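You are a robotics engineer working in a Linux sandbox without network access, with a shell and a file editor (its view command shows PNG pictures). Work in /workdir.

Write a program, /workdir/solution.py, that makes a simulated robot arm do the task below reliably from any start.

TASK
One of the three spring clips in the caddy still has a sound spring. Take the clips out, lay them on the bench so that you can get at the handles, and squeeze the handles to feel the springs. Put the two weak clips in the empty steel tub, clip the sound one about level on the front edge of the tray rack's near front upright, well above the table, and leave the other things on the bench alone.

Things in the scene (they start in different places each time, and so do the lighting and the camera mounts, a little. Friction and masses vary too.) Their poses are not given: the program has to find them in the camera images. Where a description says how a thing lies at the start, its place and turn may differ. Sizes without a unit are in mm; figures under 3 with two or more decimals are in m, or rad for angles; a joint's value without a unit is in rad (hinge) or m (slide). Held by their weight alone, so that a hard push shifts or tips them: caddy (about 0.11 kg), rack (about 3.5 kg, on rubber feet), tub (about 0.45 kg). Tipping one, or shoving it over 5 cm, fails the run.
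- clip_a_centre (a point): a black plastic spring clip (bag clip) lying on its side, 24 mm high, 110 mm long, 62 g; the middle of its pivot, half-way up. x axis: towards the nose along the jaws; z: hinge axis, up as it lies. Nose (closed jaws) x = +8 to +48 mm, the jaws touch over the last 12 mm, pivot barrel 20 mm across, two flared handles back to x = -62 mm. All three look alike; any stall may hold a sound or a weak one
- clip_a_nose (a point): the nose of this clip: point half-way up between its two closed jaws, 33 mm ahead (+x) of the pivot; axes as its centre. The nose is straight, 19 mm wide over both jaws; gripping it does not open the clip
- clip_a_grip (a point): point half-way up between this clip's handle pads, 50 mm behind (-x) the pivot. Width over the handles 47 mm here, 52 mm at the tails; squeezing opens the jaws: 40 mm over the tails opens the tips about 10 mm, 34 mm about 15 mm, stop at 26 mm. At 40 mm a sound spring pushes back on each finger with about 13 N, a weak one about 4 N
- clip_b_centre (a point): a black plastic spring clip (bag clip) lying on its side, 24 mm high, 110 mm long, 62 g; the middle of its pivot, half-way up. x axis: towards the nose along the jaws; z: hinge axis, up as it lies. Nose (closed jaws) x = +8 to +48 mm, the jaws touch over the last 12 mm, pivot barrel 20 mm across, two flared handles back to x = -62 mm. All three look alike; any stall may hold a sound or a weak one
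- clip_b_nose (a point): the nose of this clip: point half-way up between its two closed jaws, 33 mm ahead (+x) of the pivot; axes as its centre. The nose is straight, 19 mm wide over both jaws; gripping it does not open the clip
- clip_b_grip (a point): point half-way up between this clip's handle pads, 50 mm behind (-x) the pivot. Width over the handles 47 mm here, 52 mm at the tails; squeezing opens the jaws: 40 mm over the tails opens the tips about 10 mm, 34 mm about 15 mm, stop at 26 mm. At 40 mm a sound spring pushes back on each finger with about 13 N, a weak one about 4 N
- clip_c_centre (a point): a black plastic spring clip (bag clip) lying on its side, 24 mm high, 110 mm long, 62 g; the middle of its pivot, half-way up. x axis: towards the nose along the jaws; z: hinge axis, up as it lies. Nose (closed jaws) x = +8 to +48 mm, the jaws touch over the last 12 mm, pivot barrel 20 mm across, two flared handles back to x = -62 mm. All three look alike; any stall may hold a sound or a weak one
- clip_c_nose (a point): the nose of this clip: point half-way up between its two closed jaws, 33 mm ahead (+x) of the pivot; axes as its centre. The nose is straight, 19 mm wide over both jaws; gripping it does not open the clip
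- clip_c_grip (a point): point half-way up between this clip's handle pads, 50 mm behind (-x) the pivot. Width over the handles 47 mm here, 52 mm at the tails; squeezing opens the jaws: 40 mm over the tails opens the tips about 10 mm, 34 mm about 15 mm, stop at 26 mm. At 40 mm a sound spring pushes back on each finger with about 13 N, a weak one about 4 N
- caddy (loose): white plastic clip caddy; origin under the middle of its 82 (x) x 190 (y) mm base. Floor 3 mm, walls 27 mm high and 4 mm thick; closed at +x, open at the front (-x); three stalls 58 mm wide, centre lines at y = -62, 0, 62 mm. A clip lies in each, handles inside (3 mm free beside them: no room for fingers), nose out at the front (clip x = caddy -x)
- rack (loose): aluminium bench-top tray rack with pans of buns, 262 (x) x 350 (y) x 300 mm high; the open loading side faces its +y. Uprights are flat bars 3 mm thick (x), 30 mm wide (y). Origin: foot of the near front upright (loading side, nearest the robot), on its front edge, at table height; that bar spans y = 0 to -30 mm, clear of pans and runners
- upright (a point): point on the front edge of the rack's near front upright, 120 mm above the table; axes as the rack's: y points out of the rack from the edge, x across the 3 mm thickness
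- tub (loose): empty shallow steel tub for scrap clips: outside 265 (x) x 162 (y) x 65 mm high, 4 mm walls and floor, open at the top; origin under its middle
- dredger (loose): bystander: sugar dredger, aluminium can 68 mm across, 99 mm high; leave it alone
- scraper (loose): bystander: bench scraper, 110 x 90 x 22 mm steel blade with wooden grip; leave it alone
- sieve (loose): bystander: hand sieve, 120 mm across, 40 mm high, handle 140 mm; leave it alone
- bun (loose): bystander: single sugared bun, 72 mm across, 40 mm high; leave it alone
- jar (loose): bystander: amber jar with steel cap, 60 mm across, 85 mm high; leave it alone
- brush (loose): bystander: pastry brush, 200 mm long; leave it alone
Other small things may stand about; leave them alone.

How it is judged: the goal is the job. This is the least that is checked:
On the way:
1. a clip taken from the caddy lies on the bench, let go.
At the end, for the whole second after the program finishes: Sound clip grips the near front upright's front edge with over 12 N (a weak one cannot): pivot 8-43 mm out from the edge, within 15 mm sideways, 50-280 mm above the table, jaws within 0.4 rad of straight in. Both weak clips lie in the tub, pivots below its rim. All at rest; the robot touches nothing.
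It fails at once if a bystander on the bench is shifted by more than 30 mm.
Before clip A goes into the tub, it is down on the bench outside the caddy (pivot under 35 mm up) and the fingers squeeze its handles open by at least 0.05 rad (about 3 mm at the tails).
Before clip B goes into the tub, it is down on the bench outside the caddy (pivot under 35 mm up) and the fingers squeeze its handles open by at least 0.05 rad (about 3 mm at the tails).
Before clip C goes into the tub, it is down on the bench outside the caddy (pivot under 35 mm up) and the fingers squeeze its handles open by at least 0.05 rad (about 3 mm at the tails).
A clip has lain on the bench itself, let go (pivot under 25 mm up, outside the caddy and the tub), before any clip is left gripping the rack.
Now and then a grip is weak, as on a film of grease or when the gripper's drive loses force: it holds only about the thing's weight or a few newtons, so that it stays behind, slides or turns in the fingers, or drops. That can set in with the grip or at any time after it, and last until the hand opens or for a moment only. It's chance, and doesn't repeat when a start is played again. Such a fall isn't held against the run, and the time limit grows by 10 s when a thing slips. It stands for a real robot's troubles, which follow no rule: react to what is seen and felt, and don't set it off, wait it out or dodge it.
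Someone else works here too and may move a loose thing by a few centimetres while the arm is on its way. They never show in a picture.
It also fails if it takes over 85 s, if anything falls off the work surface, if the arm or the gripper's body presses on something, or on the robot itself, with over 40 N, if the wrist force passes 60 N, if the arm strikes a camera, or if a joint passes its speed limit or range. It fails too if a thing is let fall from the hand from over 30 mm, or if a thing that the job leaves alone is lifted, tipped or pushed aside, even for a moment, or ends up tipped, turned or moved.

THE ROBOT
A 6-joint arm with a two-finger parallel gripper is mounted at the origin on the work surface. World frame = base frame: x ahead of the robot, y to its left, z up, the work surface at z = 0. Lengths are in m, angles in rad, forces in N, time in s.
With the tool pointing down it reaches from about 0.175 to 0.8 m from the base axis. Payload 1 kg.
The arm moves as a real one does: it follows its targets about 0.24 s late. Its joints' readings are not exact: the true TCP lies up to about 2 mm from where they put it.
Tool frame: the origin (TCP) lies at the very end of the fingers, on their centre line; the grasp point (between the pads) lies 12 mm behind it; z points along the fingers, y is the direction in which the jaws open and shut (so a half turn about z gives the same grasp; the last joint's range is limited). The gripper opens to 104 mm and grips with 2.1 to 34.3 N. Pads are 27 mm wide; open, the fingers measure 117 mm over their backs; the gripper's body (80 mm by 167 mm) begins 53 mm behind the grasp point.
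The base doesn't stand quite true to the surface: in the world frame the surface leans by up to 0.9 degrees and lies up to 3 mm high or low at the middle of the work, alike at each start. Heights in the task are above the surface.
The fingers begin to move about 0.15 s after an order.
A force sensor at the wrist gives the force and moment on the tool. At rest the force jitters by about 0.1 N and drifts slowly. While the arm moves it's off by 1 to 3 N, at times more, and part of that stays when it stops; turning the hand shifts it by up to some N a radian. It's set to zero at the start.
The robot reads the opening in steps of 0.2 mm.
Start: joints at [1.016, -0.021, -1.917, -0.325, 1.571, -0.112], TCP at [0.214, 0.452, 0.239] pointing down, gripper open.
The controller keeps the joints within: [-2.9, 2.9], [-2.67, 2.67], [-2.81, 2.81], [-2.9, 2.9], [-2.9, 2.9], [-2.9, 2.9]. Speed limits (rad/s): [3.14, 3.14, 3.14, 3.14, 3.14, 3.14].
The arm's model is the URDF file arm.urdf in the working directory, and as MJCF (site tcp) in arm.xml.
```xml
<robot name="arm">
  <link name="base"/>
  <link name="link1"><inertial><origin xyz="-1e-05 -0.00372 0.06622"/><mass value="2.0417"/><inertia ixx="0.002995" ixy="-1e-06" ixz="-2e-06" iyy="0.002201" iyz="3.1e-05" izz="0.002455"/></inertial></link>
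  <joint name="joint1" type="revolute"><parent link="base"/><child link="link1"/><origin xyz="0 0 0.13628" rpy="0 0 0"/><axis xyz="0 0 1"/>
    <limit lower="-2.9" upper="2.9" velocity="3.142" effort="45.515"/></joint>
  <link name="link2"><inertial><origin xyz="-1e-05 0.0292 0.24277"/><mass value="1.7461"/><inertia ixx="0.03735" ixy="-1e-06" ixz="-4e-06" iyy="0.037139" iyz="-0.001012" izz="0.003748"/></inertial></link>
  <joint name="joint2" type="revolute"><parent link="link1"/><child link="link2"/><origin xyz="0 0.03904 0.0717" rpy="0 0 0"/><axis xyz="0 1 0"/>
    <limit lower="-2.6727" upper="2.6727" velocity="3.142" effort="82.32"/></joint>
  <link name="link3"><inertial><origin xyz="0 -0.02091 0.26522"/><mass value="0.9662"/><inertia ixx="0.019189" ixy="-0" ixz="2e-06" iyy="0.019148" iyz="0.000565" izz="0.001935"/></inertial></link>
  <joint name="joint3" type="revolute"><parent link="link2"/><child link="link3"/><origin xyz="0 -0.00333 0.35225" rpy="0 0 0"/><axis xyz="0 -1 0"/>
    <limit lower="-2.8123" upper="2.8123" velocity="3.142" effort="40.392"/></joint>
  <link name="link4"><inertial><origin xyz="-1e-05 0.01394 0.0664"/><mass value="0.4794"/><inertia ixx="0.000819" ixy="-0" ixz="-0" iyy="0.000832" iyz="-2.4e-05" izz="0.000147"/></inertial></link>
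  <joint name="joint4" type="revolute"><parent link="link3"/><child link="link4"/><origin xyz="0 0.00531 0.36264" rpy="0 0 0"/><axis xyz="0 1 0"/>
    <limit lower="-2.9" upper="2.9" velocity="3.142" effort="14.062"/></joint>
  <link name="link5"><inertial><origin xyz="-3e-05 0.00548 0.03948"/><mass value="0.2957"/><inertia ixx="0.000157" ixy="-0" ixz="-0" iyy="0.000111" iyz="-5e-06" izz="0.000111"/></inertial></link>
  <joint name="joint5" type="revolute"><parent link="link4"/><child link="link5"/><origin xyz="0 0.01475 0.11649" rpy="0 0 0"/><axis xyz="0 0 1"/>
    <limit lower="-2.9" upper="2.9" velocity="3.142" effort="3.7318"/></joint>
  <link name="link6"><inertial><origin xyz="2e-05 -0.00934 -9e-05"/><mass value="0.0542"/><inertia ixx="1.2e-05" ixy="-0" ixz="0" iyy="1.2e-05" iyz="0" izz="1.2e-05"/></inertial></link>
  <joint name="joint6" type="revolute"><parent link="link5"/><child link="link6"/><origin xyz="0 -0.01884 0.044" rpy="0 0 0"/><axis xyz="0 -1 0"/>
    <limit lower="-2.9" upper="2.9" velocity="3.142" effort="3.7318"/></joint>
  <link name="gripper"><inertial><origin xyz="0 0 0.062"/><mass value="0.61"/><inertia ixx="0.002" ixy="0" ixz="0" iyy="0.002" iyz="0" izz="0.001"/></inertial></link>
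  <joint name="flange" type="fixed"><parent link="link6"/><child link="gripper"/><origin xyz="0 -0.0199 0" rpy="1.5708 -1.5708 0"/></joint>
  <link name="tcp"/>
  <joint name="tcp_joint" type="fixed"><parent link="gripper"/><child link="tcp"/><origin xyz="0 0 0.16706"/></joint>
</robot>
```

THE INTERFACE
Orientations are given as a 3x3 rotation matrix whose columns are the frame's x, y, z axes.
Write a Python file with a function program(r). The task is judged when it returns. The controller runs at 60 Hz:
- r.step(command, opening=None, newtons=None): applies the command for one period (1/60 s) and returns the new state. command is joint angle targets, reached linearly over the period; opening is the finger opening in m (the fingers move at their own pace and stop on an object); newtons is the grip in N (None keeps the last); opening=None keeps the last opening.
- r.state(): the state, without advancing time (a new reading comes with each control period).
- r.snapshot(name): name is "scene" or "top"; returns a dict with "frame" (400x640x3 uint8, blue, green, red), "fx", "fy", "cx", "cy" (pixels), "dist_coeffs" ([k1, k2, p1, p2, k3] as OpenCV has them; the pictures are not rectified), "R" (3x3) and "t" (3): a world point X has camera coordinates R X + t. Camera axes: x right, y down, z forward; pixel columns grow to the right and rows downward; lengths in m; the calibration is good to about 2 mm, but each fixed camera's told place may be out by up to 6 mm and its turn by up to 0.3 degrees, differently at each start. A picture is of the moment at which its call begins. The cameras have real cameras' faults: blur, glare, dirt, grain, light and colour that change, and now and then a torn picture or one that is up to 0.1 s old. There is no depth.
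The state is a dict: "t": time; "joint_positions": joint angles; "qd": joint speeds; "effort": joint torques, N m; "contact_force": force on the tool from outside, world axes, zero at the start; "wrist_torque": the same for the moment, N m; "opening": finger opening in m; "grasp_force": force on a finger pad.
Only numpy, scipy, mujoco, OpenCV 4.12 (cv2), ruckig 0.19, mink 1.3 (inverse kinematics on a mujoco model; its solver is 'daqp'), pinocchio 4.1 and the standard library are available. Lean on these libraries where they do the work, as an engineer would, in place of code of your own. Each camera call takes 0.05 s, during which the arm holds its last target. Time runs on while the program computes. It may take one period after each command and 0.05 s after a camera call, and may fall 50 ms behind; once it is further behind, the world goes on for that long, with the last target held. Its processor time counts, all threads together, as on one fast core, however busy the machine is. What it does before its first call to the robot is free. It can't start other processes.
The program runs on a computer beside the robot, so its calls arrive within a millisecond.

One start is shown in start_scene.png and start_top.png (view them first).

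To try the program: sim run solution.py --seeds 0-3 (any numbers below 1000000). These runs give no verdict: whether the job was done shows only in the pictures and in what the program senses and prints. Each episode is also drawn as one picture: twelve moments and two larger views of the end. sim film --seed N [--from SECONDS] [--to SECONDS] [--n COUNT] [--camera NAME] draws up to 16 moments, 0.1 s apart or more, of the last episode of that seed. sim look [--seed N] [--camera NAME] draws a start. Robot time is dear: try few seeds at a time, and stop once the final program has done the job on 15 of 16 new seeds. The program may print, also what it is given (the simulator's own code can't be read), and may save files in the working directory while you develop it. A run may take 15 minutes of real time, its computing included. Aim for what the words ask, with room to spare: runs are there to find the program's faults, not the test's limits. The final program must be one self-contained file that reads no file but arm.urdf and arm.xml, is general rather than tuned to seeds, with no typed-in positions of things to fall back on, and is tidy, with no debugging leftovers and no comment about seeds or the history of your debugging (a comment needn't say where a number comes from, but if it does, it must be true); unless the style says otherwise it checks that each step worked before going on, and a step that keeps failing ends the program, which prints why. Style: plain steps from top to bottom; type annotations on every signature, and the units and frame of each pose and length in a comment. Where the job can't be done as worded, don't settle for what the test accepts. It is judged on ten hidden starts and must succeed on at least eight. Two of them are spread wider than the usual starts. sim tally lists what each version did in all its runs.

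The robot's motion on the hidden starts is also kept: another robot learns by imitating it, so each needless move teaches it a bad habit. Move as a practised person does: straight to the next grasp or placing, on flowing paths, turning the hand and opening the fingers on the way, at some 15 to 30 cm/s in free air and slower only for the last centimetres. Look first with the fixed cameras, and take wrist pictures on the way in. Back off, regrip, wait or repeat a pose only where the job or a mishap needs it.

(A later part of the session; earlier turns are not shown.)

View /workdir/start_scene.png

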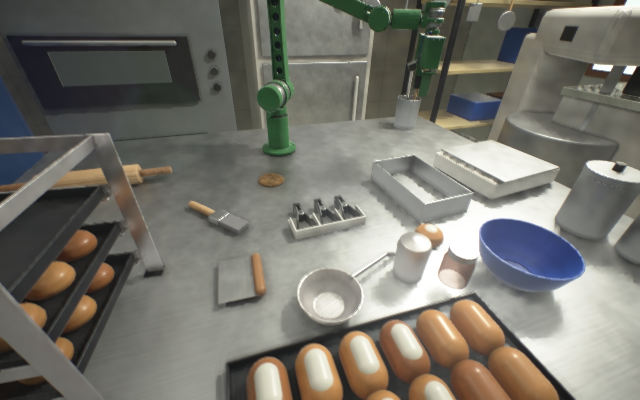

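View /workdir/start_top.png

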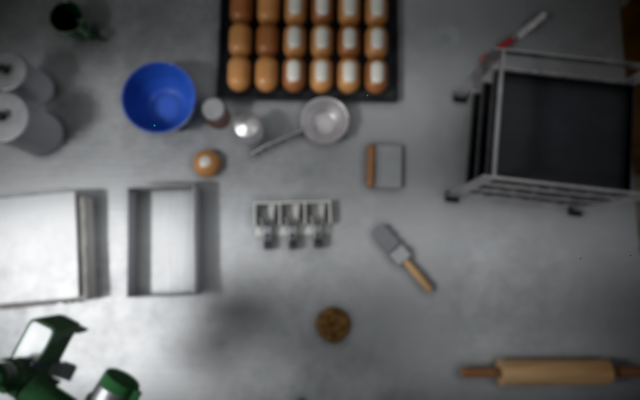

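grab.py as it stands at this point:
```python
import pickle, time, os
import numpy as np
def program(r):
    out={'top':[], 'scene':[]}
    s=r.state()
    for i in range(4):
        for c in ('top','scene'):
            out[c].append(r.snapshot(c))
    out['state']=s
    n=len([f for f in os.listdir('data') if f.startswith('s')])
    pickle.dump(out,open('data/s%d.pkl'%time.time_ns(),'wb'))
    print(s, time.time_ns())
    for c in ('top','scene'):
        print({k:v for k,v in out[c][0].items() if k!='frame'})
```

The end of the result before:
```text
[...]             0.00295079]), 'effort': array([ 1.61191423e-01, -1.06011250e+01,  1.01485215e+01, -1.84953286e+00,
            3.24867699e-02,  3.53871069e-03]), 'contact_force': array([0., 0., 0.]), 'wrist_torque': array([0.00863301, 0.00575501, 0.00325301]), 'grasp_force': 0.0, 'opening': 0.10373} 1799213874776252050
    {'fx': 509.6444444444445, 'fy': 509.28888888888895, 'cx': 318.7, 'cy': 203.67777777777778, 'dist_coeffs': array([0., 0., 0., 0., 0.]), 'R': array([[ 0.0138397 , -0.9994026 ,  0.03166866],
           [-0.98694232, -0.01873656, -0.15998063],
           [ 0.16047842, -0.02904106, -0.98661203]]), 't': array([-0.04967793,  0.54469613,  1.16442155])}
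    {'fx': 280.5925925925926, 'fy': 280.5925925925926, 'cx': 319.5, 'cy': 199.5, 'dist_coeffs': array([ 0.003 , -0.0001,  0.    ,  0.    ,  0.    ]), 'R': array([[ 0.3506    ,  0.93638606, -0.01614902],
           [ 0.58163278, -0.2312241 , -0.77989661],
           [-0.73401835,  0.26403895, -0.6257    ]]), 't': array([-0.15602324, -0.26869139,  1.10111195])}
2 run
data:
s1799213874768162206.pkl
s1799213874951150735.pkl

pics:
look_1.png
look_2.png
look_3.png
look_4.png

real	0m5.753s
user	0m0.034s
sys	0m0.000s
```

```bash
cd /workdir; rm data/*; cat > grab.py <<'E'
import pickle
def program(r):
    out={'top':[], 'scene':[]}
    for i in range(3):
        for c in ('top','scene'):
            out[c].append(r.snapshot(c))
    pickle.dump(out,open('data/last.pkl','wb'))
E
for s in $(seq 0 23); do sim run grab.py --seeds $s >/dev/null; mv data/last.pkl data/s$s.pkl; done; ls data
cat > mont.py <<'E'
import pickle,cv2,numpy as np,sys
for c in ('top','scene'):
  for k in range(2):
    ims=[pickle.load(open(f'data/s{s}.pkl','rb'))[c][0]['frame'] for s in range(12*k,12*k+12)]
    cv2.imwrite(f'm_{c}{k}.png',np.vstack([np.hstack(ims[i*3:i*3+3]) for i in range(4)]))
E
python mont.py
```

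View /workdir/m_top0.png

View /workdir/m_scene0.png

```text
s0.pkl
s1.pkl
s10.pkl
s11.pkl
s12.pkl
s13.pkl
s14.pkl
s15.pkl
s16.pkl
s17.pkl
s18.pkl
s19.pkl
s2.pkl
s20.pkl
s21.pkl
s22.pkl
s23.pkl
s3.pkl
s4.pkl
s5.pkl
s6.pkl
s7.pkl
s8.pkl
s9.pkl
```

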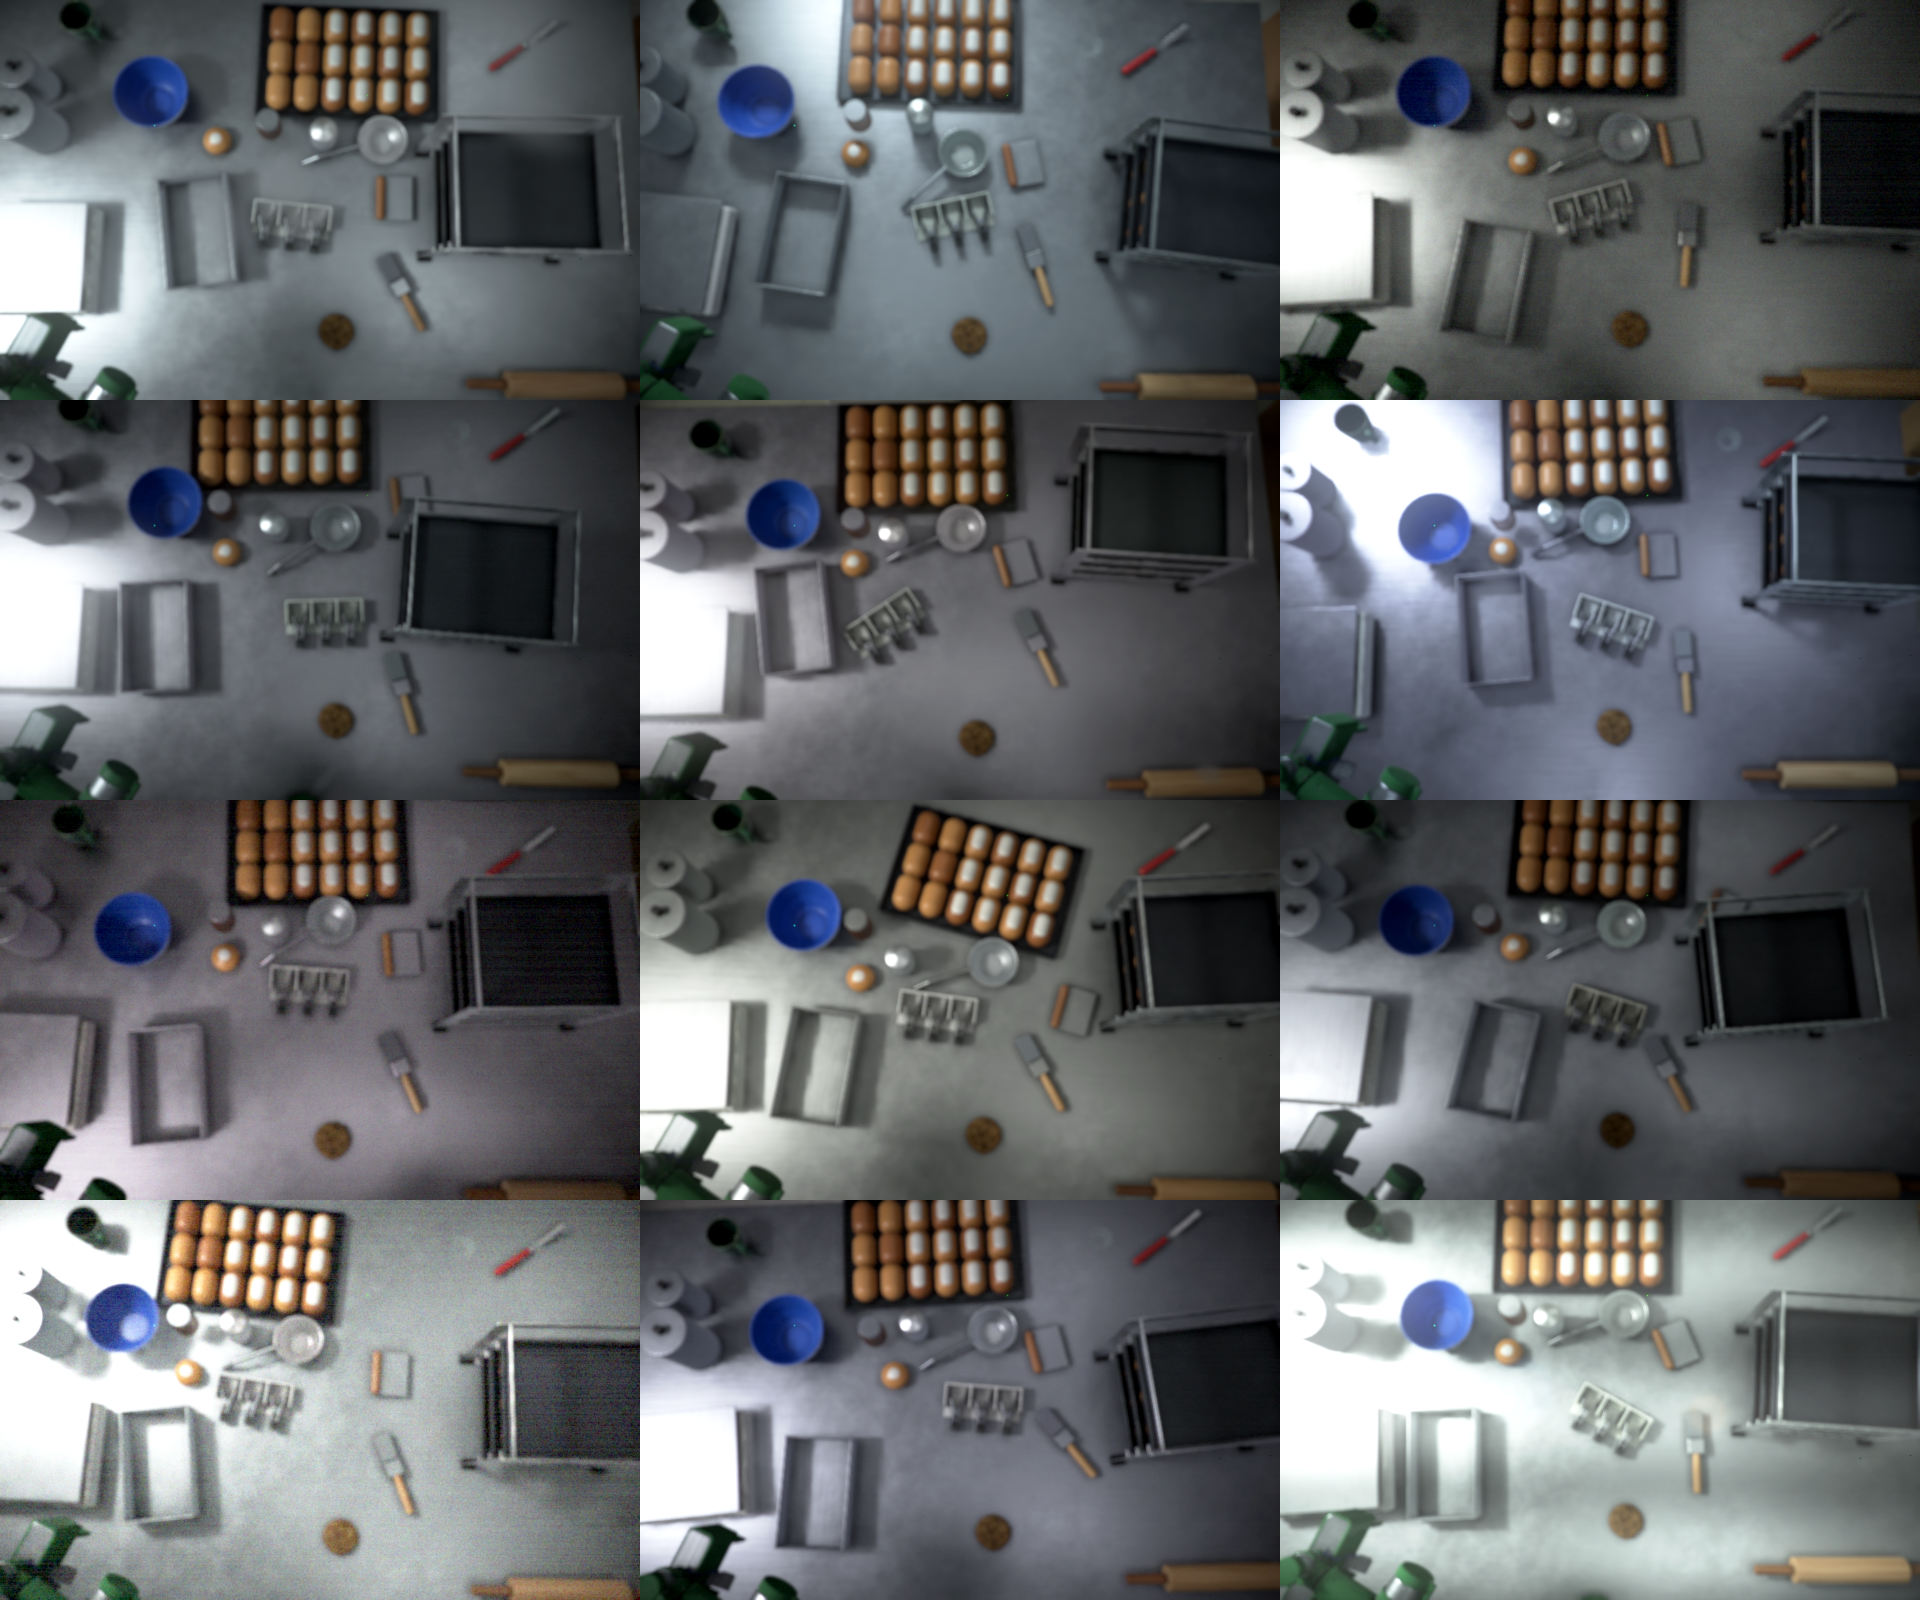

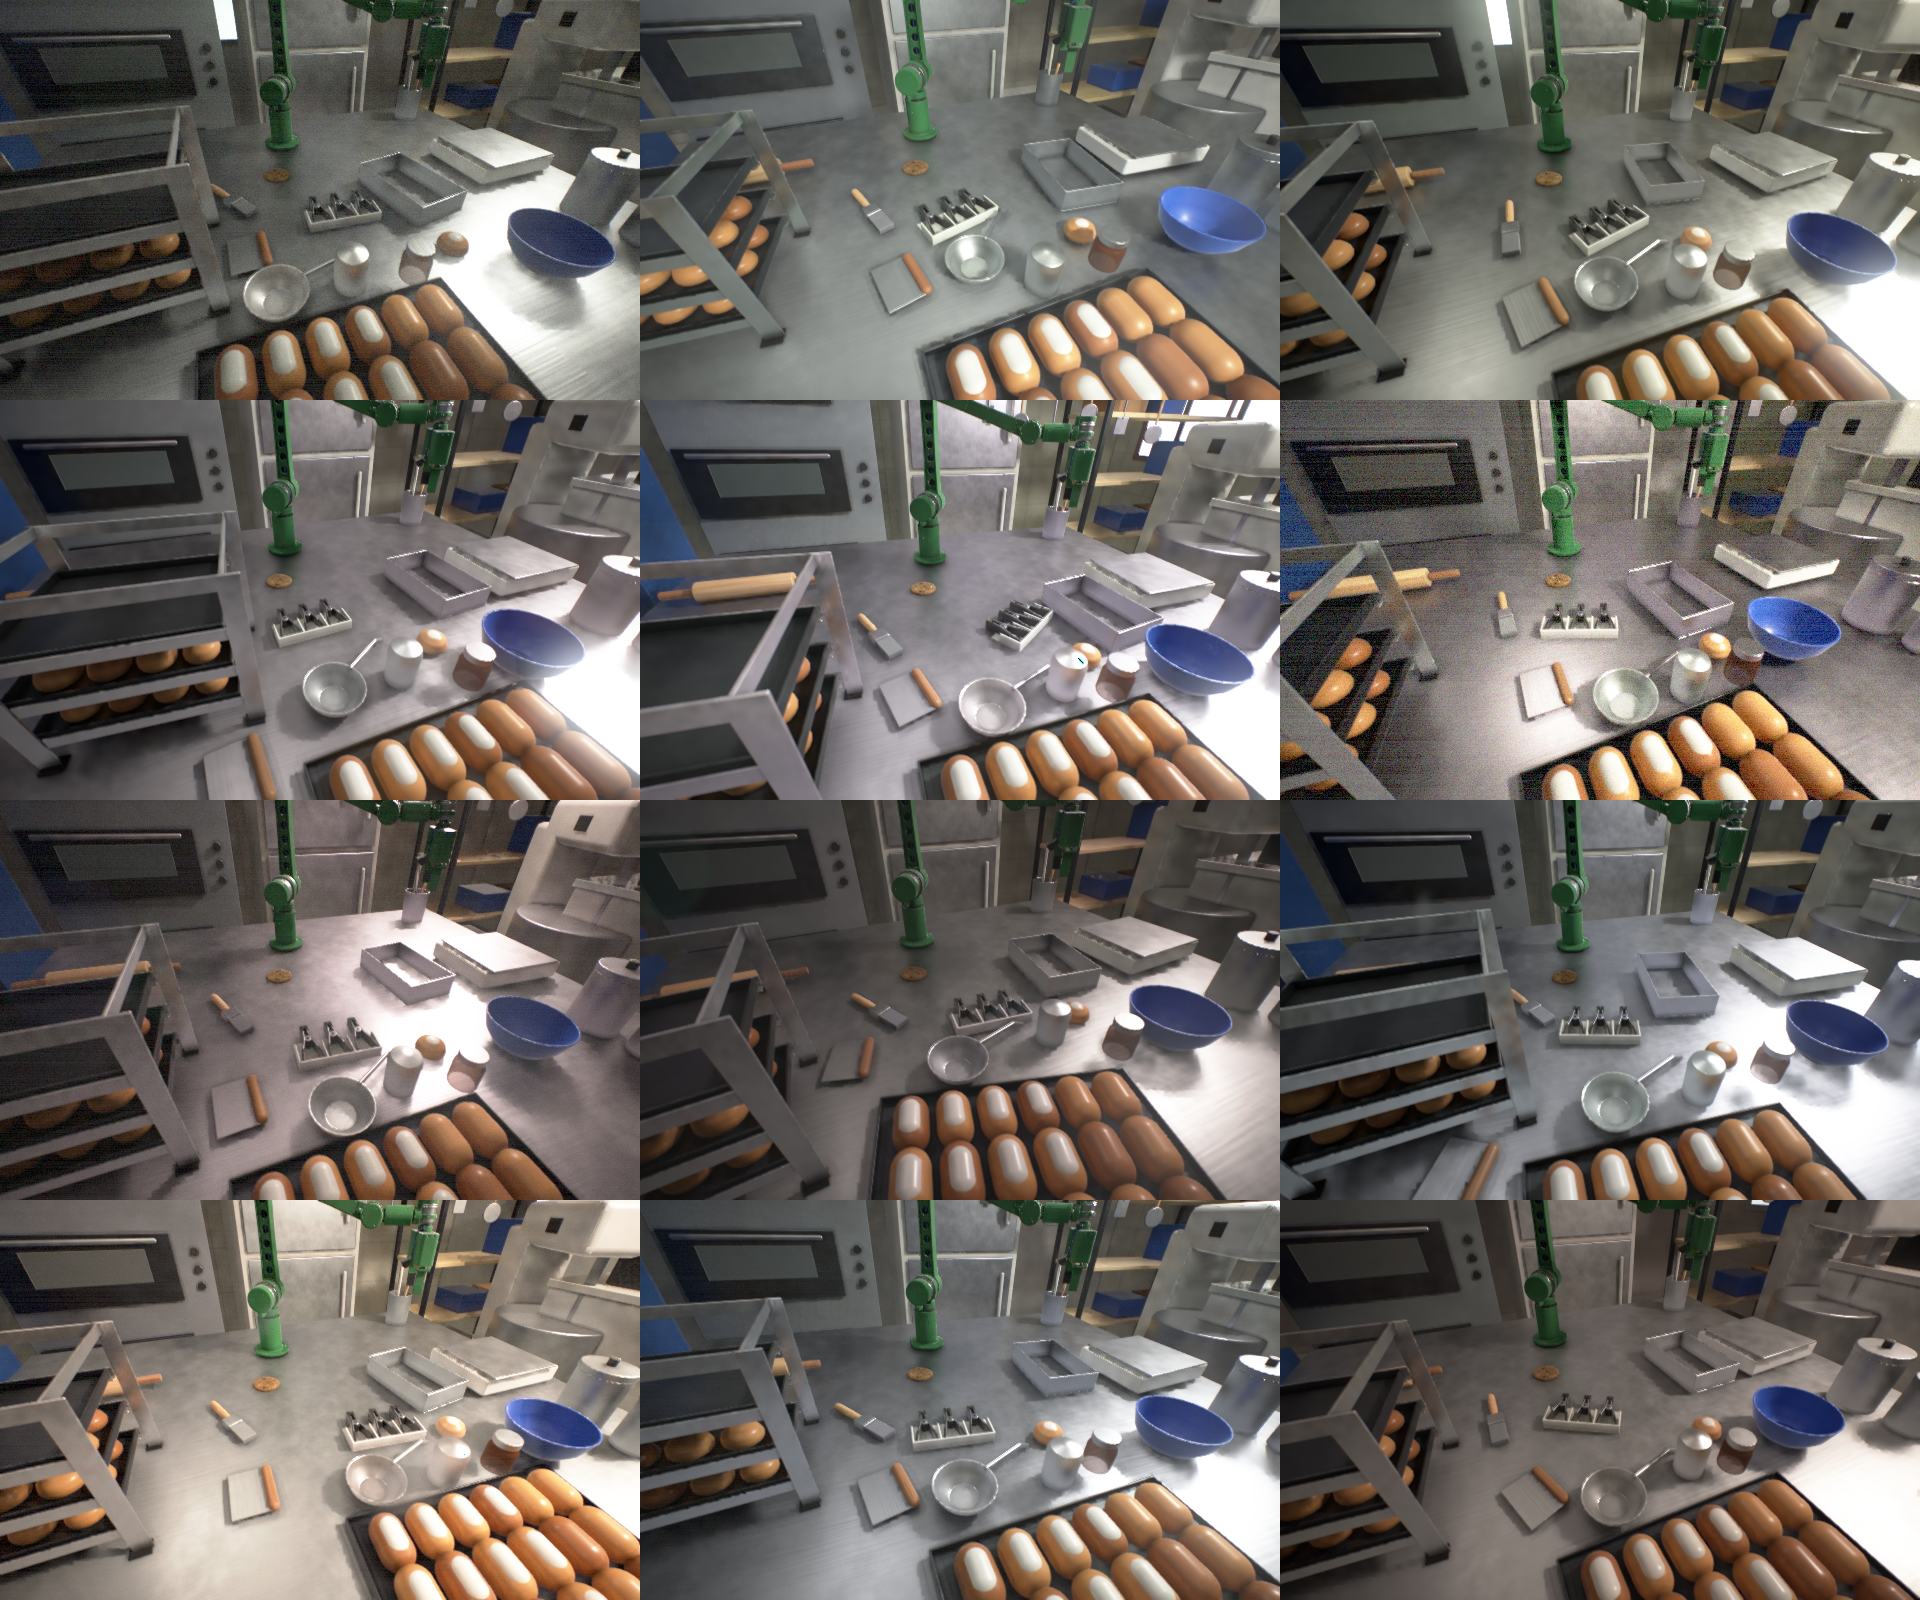

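```bash
cd /workdir; cat > util.py <<'E'
import pickle,cv2,numpy as np
def load(s): return pickle.load(open(f'data/s{s}.pkl','rb'))
def avg(l): 
    d=dict(l[0]); d['frame']=np.median(np.array([x['frame'] for x in l]),0).astype(np.uint8); return d
def proj(c,X):
    P=np.asarray(X,float)@c['R'].T+c['t']; x=P[...,:2]/P[...,2:]
    r2=(x**2).sum(-1,keepdims=True); k=c['dist_coeffs']; x=x*(1+k[0]*r2+k[1]*r2*r2)
    return x*[c['fx'],c['fy']]+[c['cx'],c['cy']]
def ortho(c,x0,x1,y0,y1,z=0,res=.001):
    xs=np.arange(x1,x0,-res); ys=np.arange(y1,y0,-res)
    X,Y=np.meshgrid(xs,ys,indexing='ij'); uv=proj(c,np.stack([X,Y,0*X+z],-1)).astype(np.float32)
    return cv2.remap(c['frame'],uv[...,0],uv[...,1],cv2.INTER_CUBIC)
def norm(im):
    g=im.astype(float); lo,hi=np.percentile(g,[.5,99.5]); return np.clip((g-lo)/(hi-lo)*255,0,255).astype(np.uint8)
def crop(c,X,w,h,k):
    u,v=proj(c,X); M=np.array([[k,0,-k*(u-w/2)],[0,k,-k*(v-h/2)]]); return cv2.warpAffine(c['frame'],M,(w*k,h*k),flags=cv2.INTER_CUBIC)
def grid(ims,n):
    ims=list(ims)
    while len(ims)%n: ims.append(ims[0]*0)
    return np.vstack([np.hstack(ims[i:i+n]) for i in range(0,len(ims),n)])
E
python -c "
from util import *
ims=[]
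for s in (0,1,3,9,10,11):
    d=load(s)
    ims.append(norm(crop(avg(d['top']),[.48,0.03,0],150,100,6))); ims.append(norm(crop(avg(d['scene']),[.48,0.03,0],150,100,6)))
    for c in ('top','scene'): print(-d[c][0]['R'].T@d[c][0]['t'])
cv2.imwrite('a.png',grid(ims[:6],2))
cv2.imwrite('b.png',grid(ims[6:],2))
"
```

View /workdir/a.png

View /workdir/m_top1.png

View /workdir/m_scene1.png

```text
[ 0.35181857 -0.02619834  1.25578343]
[ 1.03507052 -0.22751605  0.47677474]
[ 0.35140665 -0.00562649  1.23754637]
[ 1.01921785 -0.20676638  0.47689461]
[ 0.37769802 -0.03760317  1.27221951]
[ 1.02466087 -0.20151637  0.47170171]
[ 0.36593069 -0.03132568  1.25478869]
[ 1.00624541 -0.20744586  0.47959166]
[ 0.34749237 -0.03320951  1.25847559]
[ 1.04613855 -0.21436714  0.45434952]
[ 0.36232676 -0.02483642  1.27202012]
[ 1.0168633  -0.2125278   0.48436371]
```

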